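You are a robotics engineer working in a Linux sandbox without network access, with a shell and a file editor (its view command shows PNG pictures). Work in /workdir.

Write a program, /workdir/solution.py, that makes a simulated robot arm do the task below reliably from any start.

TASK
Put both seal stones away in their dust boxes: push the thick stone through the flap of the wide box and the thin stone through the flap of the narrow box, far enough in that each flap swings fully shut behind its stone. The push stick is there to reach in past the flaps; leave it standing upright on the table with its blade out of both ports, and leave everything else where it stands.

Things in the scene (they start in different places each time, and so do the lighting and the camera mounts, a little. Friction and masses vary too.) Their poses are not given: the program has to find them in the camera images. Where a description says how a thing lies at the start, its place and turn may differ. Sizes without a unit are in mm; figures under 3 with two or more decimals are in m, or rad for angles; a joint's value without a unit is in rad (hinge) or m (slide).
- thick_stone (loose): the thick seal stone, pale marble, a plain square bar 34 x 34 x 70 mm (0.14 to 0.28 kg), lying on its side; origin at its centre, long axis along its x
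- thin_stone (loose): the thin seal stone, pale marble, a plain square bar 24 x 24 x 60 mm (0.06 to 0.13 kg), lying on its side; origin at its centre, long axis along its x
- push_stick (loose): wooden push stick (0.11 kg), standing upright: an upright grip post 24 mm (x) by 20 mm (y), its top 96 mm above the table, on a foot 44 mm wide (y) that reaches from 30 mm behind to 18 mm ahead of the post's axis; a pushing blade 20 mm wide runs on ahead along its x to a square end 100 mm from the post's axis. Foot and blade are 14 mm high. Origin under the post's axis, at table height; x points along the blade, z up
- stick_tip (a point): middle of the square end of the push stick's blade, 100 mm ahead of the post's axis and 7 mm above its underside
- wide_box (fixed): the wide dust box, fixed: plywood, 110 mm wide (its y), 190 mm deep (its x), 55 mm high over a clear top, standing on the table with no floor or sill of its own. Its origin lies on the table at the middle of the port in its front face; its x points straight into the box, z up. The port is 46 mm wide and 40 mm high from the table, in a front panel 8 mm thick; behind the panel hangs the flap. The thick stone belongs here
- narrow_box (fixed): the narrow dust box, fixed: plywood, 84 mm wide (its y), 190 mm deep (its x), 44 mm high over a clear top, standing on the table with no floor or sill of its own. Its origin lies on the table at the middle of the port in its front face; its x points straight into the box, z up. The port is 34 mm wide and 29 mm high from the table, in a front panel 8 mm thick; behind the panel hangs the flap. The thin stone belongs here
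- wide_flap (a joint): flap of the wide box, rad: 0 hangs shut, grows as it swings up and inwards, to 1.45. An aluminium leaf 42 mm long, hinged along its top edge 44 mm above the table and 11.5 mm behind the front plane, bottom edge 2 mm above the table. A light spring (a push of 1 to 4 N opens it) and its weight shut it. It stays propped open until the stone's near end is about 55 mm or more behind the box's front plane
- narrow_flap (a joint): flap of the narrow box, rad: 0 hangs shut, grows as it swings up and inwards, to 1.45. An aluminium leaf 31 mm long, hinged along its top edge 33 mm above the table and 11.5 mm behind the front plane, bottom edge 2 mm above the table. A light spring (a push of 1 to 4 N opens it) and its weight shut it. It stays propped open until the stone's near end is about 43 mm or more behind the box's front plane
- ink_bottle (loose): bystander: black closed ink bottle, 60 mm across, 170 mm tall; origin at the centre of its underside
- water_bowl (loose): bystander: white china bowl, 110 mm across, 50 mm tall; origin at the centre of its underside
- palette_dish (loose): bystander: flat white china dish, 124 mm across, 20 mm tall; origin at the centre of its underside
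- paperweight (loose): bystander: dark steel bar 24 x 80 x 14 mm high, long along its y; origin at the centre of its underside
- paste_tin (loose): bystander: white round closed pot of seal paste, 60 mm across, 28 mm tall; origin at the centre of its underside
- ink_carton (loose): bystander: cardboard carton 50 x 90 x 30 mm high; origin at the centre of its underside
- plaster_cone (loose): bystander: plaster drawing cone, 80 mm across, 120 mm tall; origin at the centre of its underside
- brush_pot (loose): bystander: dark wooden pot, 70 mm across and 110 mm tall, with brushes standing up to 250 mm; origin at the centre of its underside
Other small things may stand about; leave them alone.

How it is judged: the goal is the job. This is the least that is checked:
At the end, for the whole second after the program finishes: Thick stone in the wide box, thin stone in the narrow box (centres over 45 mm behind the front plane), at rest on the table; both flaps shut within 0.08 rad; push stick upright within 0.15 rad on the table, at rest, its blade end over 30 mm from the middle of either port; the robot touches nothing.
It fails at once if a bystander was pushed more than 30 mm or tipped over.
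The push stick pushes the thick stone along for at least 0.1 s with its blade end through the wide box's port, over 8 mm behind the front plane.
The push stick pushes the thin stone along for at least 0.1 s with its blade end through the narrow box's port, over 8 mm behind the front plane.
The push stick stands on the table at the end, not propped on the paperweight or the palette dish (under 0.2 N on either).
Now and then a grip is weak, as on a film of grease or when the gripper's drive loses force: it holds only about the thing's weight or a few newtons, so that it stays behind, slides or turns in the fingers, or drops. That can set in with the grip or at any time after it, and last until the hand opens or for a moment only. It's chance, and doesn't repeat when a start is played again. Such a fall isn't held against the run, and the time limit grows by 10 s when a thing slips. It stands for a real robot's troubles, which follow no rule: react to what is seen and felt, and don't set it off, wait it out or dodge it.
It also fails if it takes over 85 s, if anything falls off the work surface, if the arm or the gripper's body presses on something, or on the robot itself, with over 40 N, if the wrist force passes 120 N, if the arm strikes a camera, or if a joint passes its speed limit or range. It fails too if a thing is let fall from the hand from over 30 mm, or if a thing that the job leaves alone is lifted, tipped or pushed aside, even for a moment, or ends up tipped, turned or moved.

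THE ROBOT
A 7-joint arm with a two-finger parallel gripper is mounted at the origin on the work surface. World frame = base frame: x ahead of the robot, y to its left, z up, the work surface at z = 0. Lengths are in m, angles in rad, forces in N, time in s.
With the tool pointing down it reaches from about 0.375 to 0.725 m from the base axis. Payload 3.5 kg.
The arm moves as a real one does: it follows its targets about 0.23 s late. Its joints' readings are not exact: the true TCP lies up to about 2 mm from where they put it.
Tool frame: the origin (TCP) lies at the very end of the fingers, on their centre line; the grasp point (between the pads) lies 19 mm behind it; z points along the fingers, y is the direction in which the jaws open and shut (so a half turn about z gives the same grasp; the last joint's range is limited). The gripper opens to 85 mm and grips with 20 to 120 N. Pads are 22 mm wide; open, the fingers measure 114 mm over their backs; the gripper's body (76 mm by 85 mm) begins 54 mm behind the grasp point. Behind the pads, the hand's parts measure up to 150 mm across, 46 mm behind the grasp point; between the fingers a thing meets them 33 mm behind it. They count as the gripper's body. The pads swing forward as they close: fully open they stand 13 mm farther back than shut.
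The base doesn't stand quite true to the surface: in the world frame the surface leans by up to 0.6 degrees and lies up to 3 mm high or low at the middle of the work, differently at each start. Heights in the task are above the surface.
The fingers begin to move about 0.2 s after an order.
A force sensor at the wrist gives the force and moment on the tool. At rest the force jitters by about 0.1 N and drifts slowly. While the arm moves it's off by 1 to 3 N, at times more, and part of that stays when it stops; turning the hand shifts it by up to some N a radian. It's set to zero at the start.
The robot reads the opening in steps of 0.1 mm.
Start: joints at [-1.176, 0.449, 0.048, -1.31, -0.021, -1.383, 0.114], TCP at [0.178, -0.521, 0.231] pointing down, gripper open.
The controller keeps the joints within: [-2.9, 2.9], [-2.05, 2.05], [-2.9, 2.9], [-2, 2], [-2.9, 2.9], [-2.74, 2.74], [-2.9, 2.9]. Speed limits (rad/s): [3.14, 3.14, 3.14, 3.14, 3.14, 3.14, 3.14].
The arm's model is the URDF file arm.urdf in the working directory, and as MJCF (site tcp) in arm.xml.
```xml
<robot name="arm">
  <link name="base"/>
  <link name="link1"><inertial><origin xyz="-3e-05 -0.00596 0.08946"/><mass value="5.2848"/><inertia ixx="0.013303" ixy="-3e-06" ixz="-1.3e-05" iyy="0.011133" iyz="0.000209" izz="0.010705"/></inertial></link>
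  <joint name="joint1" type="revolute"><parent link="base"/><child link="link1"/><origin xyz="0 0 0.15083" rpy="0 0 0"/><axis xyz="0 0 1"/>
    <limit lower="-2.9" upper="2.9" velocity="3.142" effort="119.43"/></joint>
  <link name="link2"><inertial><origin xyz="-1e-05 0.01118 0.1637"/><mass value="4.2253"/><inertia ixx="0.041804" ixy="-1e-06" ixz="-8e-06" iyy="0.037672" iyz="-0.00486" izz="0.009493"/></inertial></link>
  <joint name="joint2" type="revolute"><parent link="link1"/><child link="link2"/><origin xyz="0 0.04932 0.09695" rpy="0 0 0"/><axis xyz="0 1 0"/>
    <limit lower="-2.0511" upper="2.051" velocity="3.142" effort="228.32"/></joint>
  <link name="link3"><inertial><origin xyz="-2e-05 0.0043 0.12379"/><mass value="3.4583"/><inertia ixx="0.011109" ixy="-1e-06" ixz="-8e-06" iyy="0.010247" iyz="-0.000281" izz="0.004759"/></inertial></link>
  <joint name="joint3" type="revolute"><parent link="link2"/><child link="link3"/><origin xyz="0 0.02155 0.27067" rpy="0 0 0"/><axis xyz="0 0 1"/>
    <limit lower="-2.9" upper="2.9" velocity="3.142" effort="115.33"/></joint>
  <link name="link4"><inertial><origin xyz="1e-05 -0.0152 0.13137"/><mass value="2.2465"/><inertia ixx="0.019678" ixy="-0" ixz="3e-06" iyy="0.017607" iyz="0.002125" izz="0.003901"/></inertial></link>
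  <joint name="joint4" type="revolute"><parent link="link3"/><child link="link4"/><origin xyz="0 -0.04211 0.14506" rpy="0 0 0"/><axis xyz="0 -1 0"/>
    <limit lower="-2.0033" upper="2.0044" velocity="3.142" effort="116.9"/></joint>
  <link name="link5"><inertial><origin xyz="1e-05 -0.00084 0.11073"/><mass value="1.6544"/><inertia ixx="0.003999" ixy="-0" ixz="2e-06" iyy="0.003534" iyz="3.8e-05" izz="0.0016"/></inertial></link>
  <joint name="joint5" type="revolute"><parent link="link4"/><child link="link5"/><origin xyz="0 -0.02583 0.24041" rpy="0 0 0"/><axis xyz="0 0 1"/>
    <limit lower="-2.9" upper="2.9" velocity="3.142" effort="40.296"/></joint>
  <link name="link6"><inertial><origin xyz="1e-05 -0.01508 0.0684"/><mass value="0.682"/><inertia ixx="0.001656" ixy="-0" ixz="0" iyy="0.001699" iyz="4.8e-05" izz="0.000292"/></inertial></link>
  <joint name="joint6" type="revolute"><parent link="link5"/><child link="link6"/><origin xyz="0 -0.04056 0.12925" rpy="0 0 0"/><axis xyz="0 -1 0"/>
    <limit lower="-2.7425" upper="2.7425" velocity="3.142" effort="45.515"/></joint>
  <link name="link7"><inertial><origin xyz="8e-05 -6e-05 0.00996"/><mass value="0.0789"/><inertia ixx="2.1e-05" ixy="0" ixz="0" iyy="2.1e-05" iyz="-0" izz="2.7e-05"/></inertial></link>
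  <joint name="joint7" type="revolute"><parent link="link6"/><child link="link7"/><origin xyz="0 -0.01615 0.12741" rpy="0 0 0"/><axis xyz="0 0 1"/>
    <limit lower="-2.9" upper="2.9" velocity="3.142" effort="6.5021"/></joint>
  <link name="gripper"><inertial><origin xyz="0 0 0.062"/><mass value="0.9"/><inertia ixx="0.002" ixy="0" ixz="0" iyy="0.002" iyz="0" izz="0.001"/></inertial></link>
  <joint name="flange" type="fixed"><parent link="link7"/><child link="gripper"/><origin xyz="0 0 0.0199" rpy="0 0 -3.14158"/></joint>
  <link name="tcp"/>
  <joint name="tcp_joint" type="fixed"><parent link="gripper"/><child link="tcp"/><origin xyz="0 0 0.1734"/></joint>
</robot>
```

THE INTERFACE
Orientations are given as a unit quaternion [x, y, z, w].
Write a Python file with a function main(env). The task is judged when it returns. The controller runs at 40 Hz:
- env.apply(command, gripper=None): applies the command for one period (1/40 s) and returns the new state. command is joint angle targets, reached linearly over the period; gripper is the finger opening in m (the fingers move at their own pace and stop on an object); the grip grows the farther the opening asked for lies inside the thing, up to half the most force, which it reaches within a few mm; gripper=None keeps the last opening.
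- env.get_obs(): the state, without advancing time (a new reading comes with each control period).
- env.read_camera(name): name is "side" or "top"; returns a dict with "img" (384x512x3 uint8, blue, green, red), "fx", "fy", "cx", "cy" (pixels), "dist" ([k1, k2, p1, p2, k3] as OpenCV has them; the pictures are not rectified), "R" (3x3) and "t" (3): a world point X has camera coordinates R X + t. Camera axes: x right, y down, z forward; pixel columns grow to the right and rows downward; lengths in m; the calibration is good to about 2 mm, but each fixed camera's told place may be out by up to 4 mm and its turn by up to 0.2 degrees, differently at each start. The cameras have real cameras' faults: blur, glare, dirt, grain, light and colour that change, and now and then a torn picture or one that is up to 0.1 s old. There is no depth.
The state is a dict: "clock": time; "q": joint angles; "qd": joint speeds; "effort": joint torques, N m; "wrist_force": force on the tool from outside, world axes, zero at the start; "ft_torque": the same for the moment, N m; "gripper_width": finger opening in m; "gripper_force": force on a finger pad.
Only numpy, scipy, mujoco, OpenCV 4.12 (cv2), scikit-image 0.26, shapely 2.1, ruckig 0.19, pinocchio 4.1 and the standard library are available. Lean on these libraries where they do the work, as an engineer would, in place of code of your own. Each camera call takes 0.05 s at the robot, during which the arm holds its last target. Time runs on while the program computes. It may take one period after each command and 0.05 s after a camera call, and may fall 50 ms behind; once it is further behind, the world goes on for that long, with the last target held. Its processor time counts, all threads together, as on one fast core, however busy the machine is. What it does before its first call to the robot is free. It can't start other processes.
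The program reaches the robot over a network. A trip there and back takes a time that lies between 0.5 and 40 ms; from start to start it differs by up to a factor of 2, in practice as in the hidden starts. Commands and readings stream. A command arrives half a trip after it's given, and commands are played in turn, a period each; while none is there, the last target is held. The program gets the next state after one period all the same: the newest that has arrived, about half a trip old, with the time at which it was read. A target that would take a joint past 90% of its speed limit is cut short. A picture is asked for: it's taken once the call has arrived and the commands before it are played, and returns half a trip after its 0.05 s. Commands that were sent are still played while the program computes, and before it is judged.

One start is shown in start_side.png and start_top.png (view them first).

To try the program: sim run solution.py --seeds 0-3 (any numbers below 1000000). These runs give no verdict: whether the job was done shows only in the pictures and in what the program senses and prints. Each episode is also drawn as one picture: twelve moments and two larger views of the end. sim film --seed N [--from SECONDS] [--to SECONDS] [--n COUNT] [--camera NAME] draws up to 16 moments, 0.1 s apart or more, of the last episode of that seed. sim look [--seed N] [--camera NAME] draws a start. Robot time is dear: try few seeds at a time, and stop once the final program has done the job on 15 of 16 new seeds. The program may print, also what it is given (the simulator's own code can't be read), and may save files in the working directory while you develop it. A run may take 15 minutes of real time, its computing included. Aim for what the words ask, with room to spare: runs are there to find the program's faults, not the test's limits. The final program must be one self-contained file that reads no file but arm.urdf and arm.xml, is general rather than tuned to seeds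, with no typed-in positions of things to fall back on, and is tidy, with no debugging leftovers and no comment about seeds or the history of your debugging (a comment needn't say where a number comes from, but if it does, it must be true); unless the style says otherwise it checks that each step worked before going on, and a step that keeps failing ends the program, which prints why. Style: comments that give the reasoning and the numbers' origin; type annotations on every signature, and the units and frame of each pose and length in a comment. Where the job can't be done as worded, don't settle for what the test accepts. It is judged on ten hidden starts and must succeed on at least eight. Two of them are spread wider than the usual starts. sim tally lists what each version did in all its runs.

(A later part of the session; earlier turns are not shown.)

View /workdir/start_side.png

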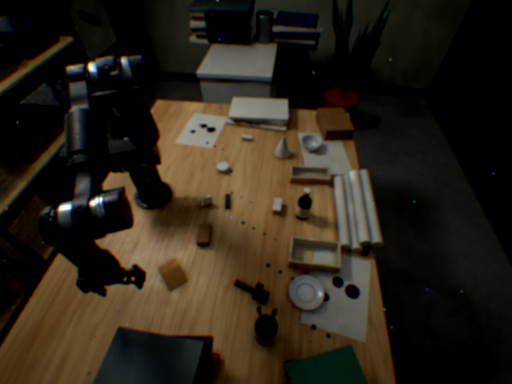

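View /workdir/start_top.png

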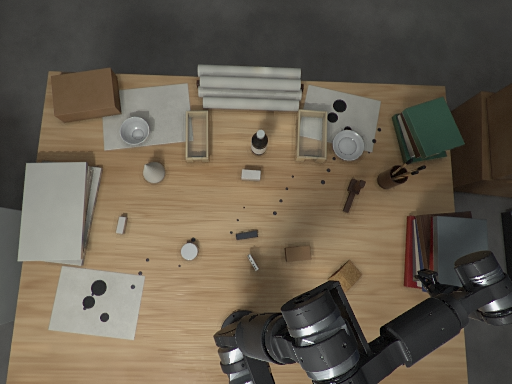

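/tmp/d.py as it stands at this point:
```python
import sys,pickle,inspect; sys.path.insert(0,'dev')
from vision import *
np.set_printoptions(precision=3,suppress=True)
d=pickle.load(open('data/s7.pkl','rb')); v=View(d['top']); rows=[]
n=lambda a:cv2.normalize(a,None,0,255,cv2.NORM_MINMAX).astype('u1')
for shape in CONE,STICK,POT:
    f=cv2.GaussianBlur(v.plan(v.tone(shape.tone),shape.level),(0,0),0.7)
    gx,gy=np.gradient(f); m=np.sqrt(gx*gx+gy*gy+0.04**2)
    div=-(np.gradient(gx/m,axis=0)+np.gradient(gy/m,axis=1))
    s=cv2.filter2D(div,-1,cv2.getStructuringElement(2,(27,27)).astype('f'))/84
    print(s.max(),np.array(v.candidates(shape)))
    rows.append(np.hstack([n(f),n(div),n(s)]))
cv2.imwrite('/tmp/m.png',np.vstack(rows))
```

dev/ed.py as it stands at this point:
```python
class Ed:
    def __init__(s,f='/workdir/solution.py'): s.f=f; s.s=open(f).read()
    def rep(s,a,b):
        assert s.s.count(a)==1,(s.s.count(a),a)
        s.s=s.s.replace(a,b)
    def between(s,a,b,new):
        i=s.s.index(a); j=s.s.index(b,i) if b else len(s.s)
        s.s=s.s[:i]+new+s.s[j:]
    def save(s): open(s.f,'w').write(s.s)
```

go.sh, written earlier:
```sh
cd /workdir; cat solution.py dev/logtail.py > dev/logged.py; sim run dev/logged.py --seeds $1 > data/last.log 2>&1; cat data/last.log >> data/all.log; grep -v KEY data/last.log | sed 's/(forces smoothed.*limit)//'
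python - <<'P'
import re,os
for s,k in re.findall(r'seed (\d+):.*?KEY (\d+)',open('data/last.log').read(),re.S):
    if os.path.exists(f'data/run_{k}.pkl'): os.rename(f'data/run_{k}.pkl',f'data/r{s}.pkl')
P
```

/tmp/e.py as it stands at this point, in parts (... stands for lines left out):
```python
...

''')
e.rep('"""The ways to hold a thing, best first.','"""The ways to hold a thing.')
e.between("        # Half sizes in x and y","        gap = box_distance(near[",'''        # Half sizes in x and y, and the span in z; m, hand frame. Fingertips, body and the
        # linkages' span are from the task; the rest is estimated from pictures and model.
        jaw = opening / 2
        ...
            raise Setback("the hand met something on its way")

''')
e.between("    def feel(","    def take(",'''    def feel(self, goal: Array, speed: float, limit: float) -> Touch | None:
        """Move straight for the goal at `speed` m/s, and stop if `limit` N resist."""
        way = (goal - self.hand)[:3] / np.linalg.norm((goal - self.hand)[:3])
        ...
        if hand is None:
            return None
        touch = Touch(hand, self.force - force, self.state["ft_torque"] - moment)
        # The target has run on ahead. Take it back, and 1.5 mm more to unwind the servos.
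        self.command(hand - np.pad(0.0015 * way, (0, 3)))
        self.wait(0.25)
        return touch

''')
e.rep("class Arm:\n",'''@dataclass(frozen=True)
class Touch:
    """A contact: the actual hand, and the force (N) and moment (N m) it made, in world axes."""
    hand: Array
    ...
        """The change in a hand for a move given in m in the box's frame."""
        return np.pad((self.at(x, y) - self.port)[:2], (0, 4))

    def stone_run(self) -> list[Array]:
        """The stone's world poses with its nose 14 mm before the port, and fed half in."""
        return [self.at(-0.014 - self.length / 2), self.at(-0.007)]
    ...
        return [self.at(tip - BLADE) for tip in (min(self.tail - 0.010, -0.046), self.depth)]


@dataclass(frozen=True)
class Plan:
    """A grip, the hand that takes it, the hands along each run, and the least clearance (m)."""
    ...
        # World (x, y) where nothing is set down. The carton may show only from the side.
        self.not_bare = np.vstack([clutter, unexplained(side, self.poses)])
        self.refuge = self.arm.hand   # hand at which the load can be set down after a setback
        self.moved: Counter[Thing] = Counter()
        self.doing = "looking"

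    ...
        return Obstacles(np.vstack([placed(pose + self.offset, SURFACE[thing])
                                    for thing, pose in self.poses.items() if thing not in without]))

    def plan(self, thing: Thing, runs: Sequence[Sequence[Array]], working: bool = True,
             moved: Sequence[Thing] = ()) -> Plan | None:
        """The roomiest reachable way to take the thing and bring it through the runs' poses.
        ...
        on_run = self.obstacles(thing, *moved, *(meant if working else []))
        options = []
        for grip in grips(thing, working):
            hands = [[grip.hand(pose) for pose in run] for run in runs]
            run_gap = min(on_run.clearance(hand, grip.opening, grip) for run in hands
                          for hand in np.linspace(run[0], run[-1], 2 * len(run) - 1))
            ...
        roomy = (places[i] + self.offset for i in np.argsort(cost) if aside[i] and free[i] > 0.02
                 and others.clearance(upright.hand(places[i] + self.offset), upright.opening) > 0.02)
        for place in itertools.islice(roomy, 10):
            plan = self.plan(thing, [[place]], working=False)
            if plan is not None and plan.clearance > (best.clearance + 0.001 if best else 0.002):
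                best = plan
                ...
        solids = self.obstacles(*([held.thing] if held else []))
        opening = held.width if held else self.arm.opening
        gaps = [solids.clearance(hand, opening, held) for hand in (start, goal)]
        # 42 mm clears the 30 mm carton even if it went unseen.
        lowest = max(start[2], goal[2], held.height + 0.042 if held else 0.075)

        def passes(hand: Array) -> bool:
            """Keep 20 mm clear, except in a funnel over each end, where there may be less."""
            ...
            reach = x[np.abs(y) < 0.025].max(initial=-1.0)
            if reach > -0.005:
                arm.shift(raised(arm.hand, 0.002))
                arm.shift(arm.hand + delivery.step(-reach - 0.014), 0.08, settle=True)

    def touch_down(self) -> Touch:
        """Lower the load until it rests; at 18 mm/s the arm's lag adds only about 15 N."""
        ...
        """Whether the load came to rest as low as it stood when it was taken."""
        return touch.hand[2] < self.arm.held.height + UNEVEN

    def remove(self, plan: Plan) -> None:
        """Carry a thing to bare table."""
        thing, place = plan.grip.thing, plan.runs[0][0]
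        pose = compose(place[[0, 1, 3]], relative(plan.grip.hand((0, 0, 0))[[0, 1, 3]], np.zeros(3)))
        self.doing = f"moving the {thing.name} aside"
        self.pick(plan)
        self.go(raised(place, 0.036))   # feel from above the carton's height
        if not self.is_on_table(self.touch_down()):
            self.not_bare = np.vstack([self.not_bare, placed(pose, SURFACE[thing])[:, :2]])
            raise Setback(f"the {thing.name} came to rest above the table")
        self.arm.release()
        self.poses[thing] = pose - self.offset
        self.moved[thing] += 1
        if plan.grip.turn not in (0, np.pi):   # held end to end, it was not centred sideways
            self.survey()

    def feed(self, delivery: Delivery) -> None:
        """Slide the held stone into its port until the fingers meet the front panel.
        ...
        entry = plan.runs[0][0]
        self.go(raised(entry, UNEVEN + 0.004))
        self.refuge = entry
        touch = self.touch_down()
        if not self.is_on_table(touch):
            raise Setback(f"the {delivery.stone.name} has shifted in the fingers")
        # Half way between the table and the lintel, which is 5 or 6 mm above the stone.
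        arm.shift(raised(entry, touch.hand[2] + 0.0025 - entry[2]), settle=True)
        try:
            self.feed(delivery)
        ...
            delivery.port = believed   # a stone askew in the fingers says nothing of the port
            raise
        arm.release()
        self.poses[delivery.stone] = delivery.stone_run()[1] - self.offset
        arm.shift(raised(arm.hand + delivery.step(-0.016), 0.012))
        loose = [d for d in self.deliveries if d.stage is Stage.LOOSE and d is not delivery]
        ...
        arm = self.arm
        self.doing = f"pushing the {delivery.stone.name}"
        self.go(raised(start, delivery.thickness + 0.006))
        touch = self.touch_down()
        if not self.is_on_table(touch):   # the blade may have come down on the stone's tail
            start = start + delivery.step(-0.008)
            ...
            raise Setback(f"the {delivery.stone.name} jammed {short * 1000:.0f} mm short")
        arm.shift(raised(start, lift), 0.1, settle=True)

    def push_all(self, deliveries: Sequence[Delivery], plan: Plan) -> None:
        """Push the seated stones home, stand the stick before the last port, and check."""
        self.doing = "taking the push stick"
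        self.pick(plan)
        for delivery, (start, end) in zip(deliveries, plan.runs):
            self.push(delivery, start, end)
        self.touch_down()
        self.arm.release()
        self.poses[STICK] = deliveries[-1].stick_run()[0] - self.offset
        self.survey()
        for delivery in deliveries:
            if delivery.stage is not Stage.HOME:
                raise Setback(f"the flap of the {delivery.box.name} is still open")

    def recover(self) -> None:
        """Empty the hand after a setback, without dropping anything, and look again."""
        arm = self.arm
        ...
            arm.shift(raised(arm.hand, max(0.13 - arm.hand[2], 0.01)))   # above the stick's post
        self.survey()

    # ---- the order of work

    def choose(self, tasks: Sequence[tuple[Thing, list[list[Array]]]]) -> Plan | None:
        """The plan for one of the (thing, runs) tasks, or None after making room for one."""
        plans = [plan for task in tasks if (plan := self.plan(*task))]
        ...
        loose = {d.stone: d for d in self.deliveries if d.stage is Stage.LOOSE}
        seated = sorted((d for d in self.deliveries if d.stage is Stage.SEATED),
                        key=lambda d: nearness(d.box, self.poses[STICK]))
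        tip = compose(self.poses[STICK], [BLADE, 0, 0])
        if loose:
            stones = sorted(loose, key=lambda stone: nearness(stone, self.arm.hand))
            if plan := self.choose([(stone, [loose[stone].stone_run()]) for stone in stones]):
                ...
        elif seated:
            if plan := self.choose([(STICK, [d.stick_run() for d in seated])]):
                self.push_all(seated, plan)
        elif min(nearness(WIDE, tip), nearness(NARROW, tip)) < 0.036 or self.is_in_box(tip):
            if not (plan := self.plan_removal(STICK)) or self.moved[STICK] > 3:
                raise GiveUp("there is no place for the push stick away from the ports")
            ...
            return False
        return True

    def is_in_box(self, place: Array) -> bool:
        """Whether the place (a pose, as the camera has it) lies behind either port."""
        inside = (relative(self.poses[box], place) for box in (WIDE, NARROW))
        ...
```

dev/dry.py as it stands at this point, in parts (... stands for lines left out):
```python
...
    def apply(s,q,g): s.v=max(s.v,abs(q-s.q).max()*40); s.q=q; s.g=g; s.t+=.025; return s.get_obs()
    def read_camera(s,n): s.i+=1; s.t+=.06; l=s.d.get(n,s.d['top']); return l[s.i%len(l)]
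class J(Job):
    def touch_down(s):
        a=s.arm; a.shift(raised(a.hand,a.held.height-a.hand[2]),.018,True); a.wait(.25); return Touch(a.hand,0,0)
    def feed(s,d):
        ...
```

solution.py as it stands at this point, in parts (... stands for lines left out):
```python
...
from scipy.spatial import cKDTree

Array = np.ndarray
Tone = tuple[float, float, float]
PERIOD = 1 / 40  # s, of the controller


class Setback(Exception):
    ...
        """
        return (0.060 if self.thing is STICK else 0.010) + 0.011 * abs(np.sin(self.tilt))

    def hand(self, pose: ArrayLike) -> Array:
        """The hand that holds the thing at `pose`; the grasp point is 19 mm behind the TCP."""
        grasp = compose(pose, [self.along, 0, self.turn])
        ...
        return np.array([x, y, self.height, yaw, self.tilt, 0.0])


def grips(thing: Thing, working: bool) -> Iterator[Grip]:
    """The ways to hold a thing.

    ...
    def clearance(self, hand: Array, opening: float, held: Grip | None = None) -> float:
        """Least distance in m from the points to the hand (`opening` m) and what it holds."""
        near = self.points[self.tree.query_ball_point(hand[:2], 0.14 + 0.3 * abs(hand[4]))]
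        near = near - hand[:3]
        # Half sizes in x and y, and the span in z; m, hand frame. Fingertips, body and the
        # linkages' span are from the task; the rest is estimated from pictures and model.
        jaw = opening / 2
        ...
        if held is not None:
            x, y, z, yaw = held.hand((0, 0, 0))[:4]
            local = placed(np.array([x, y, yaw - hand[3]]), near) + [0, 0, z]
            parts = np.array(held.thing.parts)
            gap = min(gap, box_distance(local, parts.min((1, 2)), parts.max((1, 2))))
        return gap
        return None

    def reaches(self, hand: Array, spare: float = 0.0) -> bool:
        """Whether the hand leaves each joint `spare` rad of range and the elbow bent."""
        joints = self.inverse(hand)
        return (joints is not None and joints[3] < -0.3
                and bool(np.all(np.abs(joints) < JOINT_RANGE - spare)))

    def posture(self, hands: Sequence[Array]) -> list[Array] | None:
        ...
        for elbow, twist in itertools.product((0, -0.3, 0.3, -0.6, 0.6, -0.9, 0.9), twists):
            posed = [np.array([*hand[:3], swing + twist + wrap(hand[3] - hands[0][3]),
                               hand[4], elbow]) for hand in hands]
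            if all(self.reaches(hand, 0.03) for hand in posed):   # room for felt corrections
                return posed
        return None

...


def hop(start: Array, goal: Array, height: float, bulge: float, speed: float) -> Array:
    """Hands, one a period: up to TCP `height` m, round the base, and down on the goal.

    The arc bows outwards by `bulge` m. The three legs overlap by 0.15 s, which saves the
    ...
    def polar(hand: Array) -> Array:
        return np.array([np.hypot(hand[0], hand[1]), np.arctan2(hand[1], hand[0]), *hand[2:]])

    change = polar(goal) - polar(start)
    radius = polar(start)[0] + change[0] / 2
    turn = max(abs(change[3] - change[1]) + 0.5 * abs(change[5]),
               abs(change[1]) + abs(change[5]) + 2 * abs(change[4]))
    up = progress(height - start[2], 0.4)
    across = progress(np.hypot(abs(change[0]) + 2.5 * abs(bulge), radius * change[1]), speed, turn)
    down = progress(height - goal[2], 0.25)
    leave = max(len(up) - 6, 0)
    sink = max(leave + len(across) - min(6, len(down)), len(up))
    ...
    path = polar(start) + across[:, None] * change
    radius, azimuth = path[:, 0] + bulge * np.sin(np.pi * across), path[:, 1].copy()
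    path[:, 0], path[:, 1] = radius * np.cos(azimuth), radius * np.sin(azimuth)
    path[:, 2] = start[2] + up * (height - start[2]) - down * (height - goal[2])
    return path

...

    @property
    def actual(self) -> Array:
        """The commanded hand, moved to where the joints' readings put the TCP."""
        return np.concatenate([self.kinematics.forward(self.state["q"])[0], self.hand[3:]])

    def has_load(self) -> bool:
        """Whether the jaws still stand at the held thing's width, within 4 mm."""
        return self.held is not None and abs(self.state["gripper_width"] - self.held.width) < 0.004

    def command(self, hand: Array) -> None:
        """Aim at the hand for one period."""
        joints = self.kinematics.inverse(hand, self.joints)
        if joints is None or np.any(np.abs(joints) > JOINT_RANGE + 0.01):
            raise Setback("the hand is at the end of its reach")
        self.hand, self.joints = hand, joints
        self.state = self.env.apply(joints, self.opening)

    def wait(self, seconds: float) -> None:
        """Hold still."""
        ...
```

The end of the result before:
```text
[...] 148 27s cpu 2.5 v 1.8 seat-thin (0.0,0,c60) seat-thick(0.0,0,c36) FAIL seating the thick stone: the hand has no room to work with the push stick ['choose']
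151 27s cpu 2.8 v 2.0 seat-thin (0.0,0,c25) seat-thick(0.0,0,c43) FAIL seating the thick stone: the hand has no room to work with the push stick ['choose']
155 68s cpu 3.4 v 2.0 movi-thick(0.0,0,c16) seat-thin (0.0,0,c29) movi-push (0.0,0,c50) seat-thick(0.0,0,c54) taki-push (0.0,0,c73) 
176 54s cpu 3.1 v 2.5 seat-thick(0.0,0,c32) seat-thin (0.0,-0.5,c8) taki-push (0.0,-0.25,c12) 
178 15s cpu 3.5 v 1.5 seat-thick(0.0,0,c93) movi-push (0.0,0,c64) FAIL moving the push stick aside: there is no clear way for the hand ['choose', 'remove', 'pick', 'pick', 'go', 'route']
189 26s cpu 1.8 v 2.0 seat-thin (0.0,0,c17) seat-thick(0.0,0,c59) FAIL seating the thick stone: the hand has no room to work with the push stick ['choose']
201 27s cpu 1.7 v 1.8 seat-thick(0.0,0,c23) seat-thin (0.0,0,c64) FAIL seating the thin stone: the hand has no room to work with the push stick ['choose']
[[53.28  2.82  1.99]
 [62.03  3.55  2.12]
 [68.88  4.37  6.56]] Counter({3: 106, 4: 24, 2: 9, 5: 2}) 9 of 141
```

```bash
cd /workdir; cat > /tmp/d.py <<'E'
import sys; sys.path.insert(0,'dev')
from dry import *
np.set_printoptions(precision=3,suppress=True,linewidth=200)
for s in (11,102,115,121,148,151,189,201,178):
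    J.notes=[];J.minc=1;j=J(Env(pickle.load(open(f'data/s{s}.pkl','rb'))))
    try:
        while j.advance(): pass
    except (Setback,GiveUp): pass
    p=j.plan(STICK,[d.stick_run() for d in j.deliveries]); print(s,p and p.clearance,j.poses[STICK],[(relative(d.port,j.poses[TIN]),relative(d.port,j.poses[WEIGHT])) for d in j.deliveries])
    if s==178: print(j.arm.hand,{k.name:v for k,v in j.poses.items()})
R=Pool(4).map(one,sorted(int(f[6:-4]) for f in glob.glob('data/s*.pkl')))
print([(r[0],round(r[3],1),r[5]) for r in R if r[3]>2.5])
E
OMP_NUM_THREADS=1 python /tmp/d.py
```

```text
11 -1.734723475976807e-18 [0.398 0.341 3.123] [(array([-0.181, -0.043,  0.189]), array([-0.157, -0.152,  0.598])), (array([-0.27 ,  0.416,  0.15 ]), array([-0.25 ,  0.306,  0.559]))]
102 -0.006605615004593337 [ 0.356 -0.352  5.134] [(array([-0.273, -0.032,  0.075]), array([-0.155, -0.274,  2.802])), (array([-0.228,  0.295, -0.024]), array([-0.134,  0.043,  2.703]))]
115 -1.734723475976807e-18 [0.484 0.356 1.848] [(array([-0.234,  0.352, -0.129]), array([-0.224,  0.209,  0.17 ])), (array([-0.186, -0.026,  0.048]), array([-0.15 , -0.165,  0.347]))]
121 -1.734723475976807e-18 [ 0.394 -0.274  1.197] [(array([-0.281,  0.127, -0.032]), array([-0.141, -0.06 ,  0.087])), (array([-0.337,  0.35 ,  0.04 ]), array([-0.184,  0.174,  0.159]))]
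148 -1.734723475976807e-18 [ 0.399 -0.27   1.364] [(array([-0.211,  0.269, -0.066]), array([-0.199, -0.023, -0.138])), (array([-0.234, -0.004,  0.12 ]), array([-0.168, -0.288,  0.048]))]
151 -1.734723475976807e-18 [ 0.485 -0.327  1.247] [(array([-0.15 ,  0.341, -0.079]), array([-0.162,  0.085,  2.675])), (array([-0.17 ,  0.211, -0.165]), array([-0.204, -0.043,  2.589]))]
189 -1.734723475976807e-18 [0.464 0.029 5.873] [(array([-0.193,  0.036, -0.123]), array([-0.208, -0.195,  0.281])), (array([-0.352,  0.276,  0.184]), array([-0.297,  0.051,  0.587]))]
201 -1.734723475976807e-18 [ 0.406 -0.26  -0.003] [(array([-0.236, -0.023, -0.032]), array([-0.206, -0.276,  2.794])), (array([-0.2  ,  0.294, -0.026]), array([-0.169,  0.042,  2.799]))]
178 -5.062690407037912e-05 [0.561 0.032 3.258] [(array([-0.239,  0.508, -0.107]), array([-0.226,  0.292,  0.326])), (array([-0.278,  0.166, -0.095]), array([-0.262, -0.049,  0.338]))]
[ 0.243 -0.342  0.18  -0.474  0.     0.   ] {'narrow box': array([0.628, 0.11 , 0.095]), 'paste tin': array([0.335, 0.249, 0.   ]), 'paperweight': array([0.371, 0.036, 0.433]), 'thin stone': array([ 0.434, -0.267,  2.034]), 'thick stone': array([ 0.62 , -0.231,  0.107]), 'push stick': array([0.561, 0.032, 3.258]), 'plaster cone': array([0.566, 0.413, 0.   ]), 'wide box': array([ 0.627, -0.23 ,  0.107]), 'brush pot': array([ 0.411, -0.508,  0.   ]), 'ink bottle': array([0.721, 0.015, 0.   ])}
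[(12, np.float64(4.6), ['seat-thick(0.0,-0.5,c12)', 'seat-thin (0.0,0,c50)', 'taki-push (0.0,0,c42)']), (22, np.float64(3.3), ['seat-thick(0.0,0,c57)', 'seat-thin (0.0,-0.5,c20)', 'taki-push (0.0,0,c60)']), (114, np.float64(2.5), ['seat-thick(0.0,0,c15)', 'movi-thin (1.6,0,c29)', 'seat-thin (0.0,0,c35)', 'taki-push (0.0,0.5,c19)']), (121, np.float64(2.9), ['seat-thick(0.0,-0.25,c16)', 'seat-thin (0.0,0,c68)']), (162, np.float64(3.0), ['seat-thick(0.0,0,c54)', 'seat-thin (0.0,0,c81)', 'taki-push (0.0,-0.25,c16)']), (174, np.float64(3.1), ['seat-thick(0.0,0,c27)', 'seat-thin (0.0,-0.5,c19)', 'taki-push (0.0,0,c83)']), (179, np.float64(6.6), ['seat-thick(0.0,-0.5,c11)', 'seat-thin (0.0,0,c36)', 'taki-push (0.0,0,c47)']), (198, np.float64(2.6), ['seat-thin (0.0,0,c64)', 'seat-thick(0.0,0,c54)', 'taki-push (0.0,-0.25,c43)']), (208, np.float64(2.7), ['seat-thin (0.0,0,c42)', 'movi-thick(1.6,0.25,c30)', 'seat-thick(0.0,0,c20)', 'taki-push (0.0,0,c57)'])]
```

```bash
cd /workdir; cat > /tmp/e.py <<'E'
import sys; sys.path.insert(0,'dev')
from ed import Ed
e=Ed()
e.between("    def hand(self, pose","def grips(",'''    def hand(self, pose: ArrayLike, dip: float = 0.0) -> Array:
        """The hand that holds the thing at `pose`, the stick pitched `dip` rad onto its tip."""
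        grasp = [self.along, 0, self.turn]   # 19 mm behind the TCP
        x, y, yaw = compose(grasp, [-0.019 * np.sin(self.tilt), 0, 0])
        x, z, _ = compose([BLADE, 0, -dip], [x - BLADE, self.height, 0])   # in the upright plane
        x, y, yaw = compose(pose, [x, y, yaw])
        return np.array([x, y, z, yaw, self.tilt + dip * np.cos(self.turn), 0.0])


''')
e.between("        near = near - hand[:3]\n","        # Half","        near = (near - hand[:3]) @ hand_axes(hand)\n")
e.between("        gap = box_distance(near[","            parts = np.array(held",'''        gap = box_distance(near[near[:, 2] > -0.03],
                           np.c_[-half_x, -half_y, bottom], np.c_[half_x, half_y, top])
        if held is not None:
            on_thing = held.hand((0, 0, 0))
            local = near @ hand_axes(on_thing).T + on_thing[:3]
''')
e.rep('''of range and the elbow bent."""''','''of range, and elbow and wrist bent."""''')
e.rep("joints[3] < -0.3\n","joints[3] < -0.3 and joints[5] < -0.3\n")
e.rep("            if all(self.reaches(hand, 0.03) for hand in posed):   # room for felt corrections\n",
"""            # Leave room for felt corrections, and for coming in from 60 mm above.
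            if all(self.reaches(hand, 0.03) for hand in (*posed, raised(posed[0], 0.06))):
""")
e.rep("up to TCP `height` m, round","up to at least TCP `height` m, round")
e.rep('''"""Hands, one a period: up to at least TCP `height` m, round the base, and down on the goal.''','''"""Hands, one a period: up to a TCP `height` (m), round the base, and down on the goal.''')
e.rep('''    change = polar(goal) - polar(start)
''','''    climb, descent = max(height - start[2], 0), max(height - goal[2], 0)
    change = polar(raised(goal, descent)) - polar(raised(start, climb))
''')
e.rep("progress(height - start[2], 0.4)","progress(climb, 0.4)")
e.rep("progress(height - goal[2], 0.25)","progress(descent, 0.25)")
e.rep("    across = progress(np.hypot(abs(change[0]) + 2.5 * abs(bulge), radius * change[1]), speed, turn)",
"    length = np.linalg.norm([abs(change[0]) + 2.5 * abs(bulge), radius * change[1], change[2]])\n    across = progress(length, speed, turn)")
e.rep("path[:, 2] = start[2] + up * (height - start[2]) - down * (height - goal[2])","path[:, 2] += up * climb - down * descent")
e.between('''        """The commanded hand, moved''',"    def has_load",'''        """The commanded hand, with position and lean as the joints' readings have them."""
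        position, axes = self.kinematics.forward(self.state["q"])
        return np.array([*position, self.hand[3], np.arctan2(-axes[2, 0], axes[2, 2]), self.hand[5]])

''')
e.rep('"""Aim at the hand for one period."""','"""Aim at the hand for one period, or more if a joint would pass 2.4 of its 3.14 rad/s."""')
e.rep('''        self.hand, self.joints = hand, joints
        self.state = self.env.apply(joints, self.opening)
''','''        periods = 1 + int(np.abs(joints - self.joints).max() / (2.4 * PERIOD))
        for target in np.linspace(self.joints, joints, periods + 1)[1:]:
            self.state = self.env.apply(target, self.opening)
        self.hand, self.joints = hand, joints
''')
e.rep("def feel(self, goal: Array, speed: float, limit: float) -> Touch | None:","def feel(self, goal: Array, speed: float, limit: float, recoil: float = 0.002) -> Touch | None:")
e.rep("Take it back, and 1.5 mm more to unwind the servos.","Take it back, and `recoil` m more to unwind the servos.")
e.rep("np.pad(0.0015 * way","np.pad(recoil * way")
e.rep("Tone = tuple[float, float, float]\n","Tone = tuple[float, float, float]\nRun = list[tuple[Array, float]]   # a held thing's world poses, each with its dip in rad\n")
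e.between("    def stone_run","@dataclass(frozen=True)\nclass Plan",'''    def stone_run(self) -> Run:
        """The stone with its nose 14 mm before the port, and fed nearly half in."""
        return [(self.at(-0.014 - self.length / 2), 0.0), (self.at(-0.007), 0.0)]

    def stick_run(self) -> Run:
        """The stick with its tip behind the stone, and fully in.

        It starts dipped by 0.35 rad, which lifts its heel 45 mm, over any tin or carton
        there, and levels out on the way in, staying under the lintel. The dip brings the
        tip's upper edge 5 mm forward, so that a gap of 15 mm leaves 10 for error.
        """
        return [(self.at(self.tail - 0.015 - BLADE), 0.35), (self.at(self.depth - BLADE), 0.0)]


''')
e.rep("runs: Sequence[Sequence[Array]], working","runs: Sequence[Run], working")
e.rep("[[grip.hand(pose) for pose in run]","[[grip.hand(*stop) for stop in run]")
e.rep("self.plan(thing, [[place]],","self.plan(thing, [[(place, 0.0)]],")
e.rep("tuple[Thing, list[list[Array]]]","tuple[Thing, list[Run]]")
e.rep("delivery.stone_run()[1] - self.offset","delivery.stone_run()[-1][0] - self.offset")
e.rep('''        # 42 mm clears the 30 mm carton even if it went unseen.
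        lowest = max(start[2], goal[2], held.height + 0.042 if held else 0.075)
''','''        lowest = 0.1   # m, of the TCP
        if held:   # with its underside 42 mm up, a load clears the carton even if that went unseen
            dip = max(abs(hand[4] - held.tilt) for hand in (start, goal))
            lowest = held.hand((0, 0, 0), dip)[2] + 0.042
''')
e.between("    def touch_down","    def remove(",'''    def touch_down(self, rest: Array, recoil: float = 0.002) -> float:
        """Lower the load until it touches; how far above the hand `rest` that was, m.

        At 18 mm/s the arm's lag lets the force grow to about 15 N.
        """
        arm = self.arm
        touch = arm.feel(raised(arm.hand, rest[2] - UNEVEN - 0.004 - arm.hand[2]), 0.018, 3.0, recoil)
        if touch is None:
            raise Setback(f"the {arm.held.thing.name} did not meet the table")
        return touch.hand[2] - rest[2]

''')
e.rep("        if not self.is_on_table(self.touch_down()):","        if self.touch_down(place) > UNEVEN:")
e.rep('''        touch = self.touch_down()
        if not self.is_on_table(touch):
            raise Setback(f"the {delivery''','''        table = self.touch_down(entry)
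        if table > UNEVEN:
            raise Setback(f"the {delivery''')
e.rep("raised(entry, touch.hand[2] + 0.0025 - entry[2])","raised(entry, table + 0.0025)")
e.between("        touch = self.touch_down()\n        if not self.is_on_table(touch):   # the blade","    def push_all",'''        table = self.touch_down(start, 0.005)
        if table > 0.016:   # the blade may have come down on the stone's tail
            start = start + delivery.step(-0.010)
            arm.shift(raised(start, table + 0.005), settle=True)
            table = self.touch_down(start, 0.005)
            if table > 0.016:
                raise Setback("the push stick has shifted in the fingers, or rests on something")
        # Pushing near the stone's top keeps the flap from tipping its nose up.
        lift = table + delivery.thickness - 0.020
        arm.shift(raised(start, lift), settle=True)
        try:
            # Flap (4 N) and friction (3 N) together stay well under 12 N.
            arm.feel(raised(end, lift), 0.035, 12.0)
        finally:
            short = (end - arm.actual) @ delivery.step(1)
            if short < 0.025:   # deep enough that the flap may shut; the survey has the last word
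                delivery.stage = Stage.HOME
                self.poses[delivery.stone] = delivery.at(delivery.depth + delivery.length / 2) - self.offset
        arm.shift(raised(start, lift), 0.09)
        if short > 0.010:
            raise Setback(f"the {delivery.stone.name} jammed {short * 1000:.0f} mm short")

''')
e.between('''        """Push the seated stones home''',"        self.survey()\n        for delivery in deliveries",'''        """Push the seated stones home, stand the stick back in its place, and check."""
        self.doing = "taking the push stick"
        if self.stick_is_clear():
            self.stand = self.poses[STICK]
        self.pick(plan)
        if back := self.kinematics.posture([plan.grip.hand(self.stand + self.offset)]):
            self.refuge = back[0]
        for delivery, (start, end) in zip(deliveries, plan.runs):
            self.push(delivery, start, end)
        self.put_back()
''')
e.rep('''                arm.shift(arm.hand + delivery.step(-reach - 0.014), 0.08, settle=True)
''','''                self.refuge = plan.pick + delivery.step(-reach - 0.014)
                arm.shift(raised(self.refuge, 0.002), 0.08, settle=True)
''')
e.between("    def recover(","    # ---- the order",'''    def put_back(self) -> None:
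        """Set the load down at its refuge."""
        arm = self.arm
        over = raised(self.refuge, arm.hand[2] - self.refuge[2])
        if np.allclose(arm.hand, over, atol=0.07):   # near by, maybe in a port: slide back
            arm.shift(over, 0.06, settle=True)
        else:
            self.go(raised(self.refuge, 0.02))
        # 12 N on its tip presses a stick that has turned in the fingers flat again.
        arm.feel(raised(self.refuge, -UNEVEN), 0.018, 12.0, recoil=0.003)
        self.let_go()

    def let_go(self) -> None:
        """Release the load where it is, and lift the fingers off it."""
        arm, grip = self.arm, self.arm.held
        origin = relative(grip.hand((0, 0, 0))[[0, 1, 3]], np.zeros(3))   # seen from the hand
        self.poses[grip.thing] = compose(arm.hand[[0, 1, 3]], origin) - self.offset
        arm.release()
        arm.shift(raised(arm.hand, 0.05), 0.3)

    def recover(self) -> None:
        """Empty the hand after a setback, without dropping anything, and look again."""
        if self.arm.held is not None:
            self.arm.wait(0.3)
            if self.arm.has_load():
                self.put_back()
            else:
                self.let_go()
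        self.survey()

''')
e.rep("        pose = compose(place[[0, 1, 3]], relative(plan.grip.hand((0, 0, 0))[[0, 1, 3]], np.zeros(3)))\n","")
e.rep("placed(pose, SURFACE[thing])[:, :2]])","place[:2]])")
e.between("        self.arm.release()\n        self.arm.shift(raised(self.arm.hand, 0.045)","        self.moved[thing] += 1","        self.let_go()\n")
e.rep("        self.moved: Counter","        self.stand = self.poses[STICK]   # where the stick last stood clear of the ports\n        self.moved: Counter")
e.rep("        tip = compose(self.poses[STICK], [BLADE, 0, 0])\n","")
e.rep("min(nearness(WIDE, tip), nearness(NARROW, tip)) < 0.036 or self.is_in_box(tip)","not self.stick_is_clear()")
e.between("    def is_in_box","    def run(",'''    def stick_is_clear(self) -> bool:
        """Whether the stick's tip is outside both boxes, and 40 mm from their ports for 30 asked."""
        tip = compose(self.poses[STICK], [BLADE, 0, 0])
        places = (relative(self.poses[box], tip) for box in (WIDE, NARROW))
        return all(np.hypot(min(x, 0), y) > 0.040 for x, y, _ in places)

''')
e.save()
e=Ed('dev/dry.py')
e.between("    def touch_down","    def feed","    def touch_down(s,r,rec=0):\n        a=s.arm; a.shift(raised(a.hand,r[2]-a.hand[2]),.018,True); a.wait(.25); return 0\n")
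e.save()
E
python /tmp/e.py; OMP_NUM_THREADS=1 python dev/dry.py; bash dev/go.sh 1-2
```

```text
108 70s cpu 3.5 v 2.0 movi-thick(0.0,0,c27) seat-thin (0.0,0,c33) movi-push (0.0,0,c56) seat-thick(0.0,0,c31) taki-push (0.0,0,c58) 
155 69s cpu 3.6 v 2.0 movi-thick(0.0,0,c16) seat-thin (0.0,0,c29) movi-push (0.0,0,c50) seat-thick(0.0,0,c54) taki-push (0.0,0,c76) 
176 57s cpu 3.2 v 2.4 seat-thick(0.0,0,c32) seat-thin (0.0,-0.5,c8) taki-push (0.0,-0.5,c22) 
[[55.03  3.25  2.04]
 [63.63  3.91  2.38]
 [70.18  4.75  2.4 ]] Counter({3: 114, 4: 25, 5: 2}) 0 of 141
seed 1: stopped at 85.00 s: out of time (85.0 s, 2.5 s of it while the program computed)
  peaks : {'wrist_N': 23.54, 'joint_speed': 0.63}
  printed:
    [4.3] pick seating the thin stone turn 0.0 tilt 0 clear 53 elbow 0.0 0.0
    [11.5] feed [7.3536 0.    ]
    [14.1] sight_seated (array([-0.0196,  0.0064,  0.0464]), -0.0)
    [17.1] pick moving the push stick aside turn 0.0 tilt 0 clear 22 elbow 0.0 0.0
    [25.7] pick seating the thick stone turn 0.0 tilt 0 clear 85 elbow 0.0 0.0
    [34.0] feed [ 3.3337 -6.9858]
    [36.5] sight_seated (None, -0.01)
    [36.5] Setback while seating the thick stone: the thick stone is not seated in its port.
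    [37.9] flap_is_open -0.01
    [37.9] flap_is_open -0.0
    [37.9] survey (['LOOSE', 'LOOSE'], array([-0.0358, -0.1535, -0.1973]))
    [42.1] pick seating the thick stone turn 0.0 tilt 0 clear 12 elbow 0.0 0.0
    [48.3] feed [ 4.0084 -6.9858]
    [50.9] sight_seated (None, 0.0)
    [50.9] Setback while seating the thick stone: the thick stone is not seated in its port.
    [52.7] flap_is_open -0.01
    [52.7] flap_is_open -0.01
    [52.7] survey (['LOOSE', 'LOOSE'], array([-0.0358, -0.1536, -0.1981]))
    [56.9] pick seating the thin stone turn 0.0 tilt 0 clear 18 elbow 0.0 0.0
    [62.9] feed [ 7.4315 -5.4346]
    [65.5] sight_seated (array([-0.02  , -0.0005, -0.0232]), -0.0)
    [69.0] pick seating the thick stone turn 0.0 tilt 0 clear 12 elbow 0.0 0.0
    [75.2] feed [ 4.0169 -6.9689]
    [77.7] sight_seated (None, -0.01)
    [77.7] Setback while seating the thick stone: the thick stone is not seated in its port.
    [79.0] flap_is_open -0.01
    [79.0] flap_is_open 0.0
    [79.0] survey (['LOOSE', 'LOOSE'], array([-0.0356, -0.1538, -0.1973]))
    [83.3] pick seating the thick stone turn 0.0 tilt 0 clear 11 elbow 0.0 0.0
seed 2: ran (71.93 s, 1.88 s of it while the program computed)
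  peaks : {'wrist_N': 19.46, 'joint_speed': 0.63}
  printed:
    [4.4] pick seating the thick stone turn 0.0 tilt 0 clear 69 elbow 0.0 0.0
    [11.2] feed [-5.2392  0.    ]
    [13.8] sight_seated (None, -0.0)
    [13.8] Setback while seating the thick stone: the thick stone is not seated in its port.
    [15.3] flap_is_open -0.01
    [15.3] flap_is_open -0.01
    [15.3] survey (['LOOSE', 'LOOSE'], array([-0.0517, -0.1716,  5.9687]))
    [18.7] pick seating the thin stone turn 0.0 tilt 0 clear 79 elbow 0.0 0.0
    [26.6] feed [-1.1811  0.    ]
    [29.3] sight_seated (array([-0.0168,  0.0004,  0.    ]), 0.01)
    [32.6] pick seating the thick stone turn 0.0 tilt 0 clear 22 elbow 0.0 0.0
    [38.5] feed [-6.4516 -0.3715]
    [41.2] sight_seated (array([-0.0016,  0.0021, -0.0064]), 0.31)
    [43.5] pick taking the push stick turn 0.0 tilt -0.25 clear 38 elbow 0.0 0.0
    [70.0] flap_is_open -0.01
    [70.0] flap_is_open 0.0
    [70.0] survey (['HOME', 'HOME'], array([-0.0532, -0.173 ,  5.9527]))
    [70.0] Done: both stones are in, both flaps look shut, and the stick stands clear.
seed 1 drawn, picture: /workdir/pics/film_30_1.png
seed 2 drawn, picture: /workdir/pics/film_30_2.png
2 run
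```

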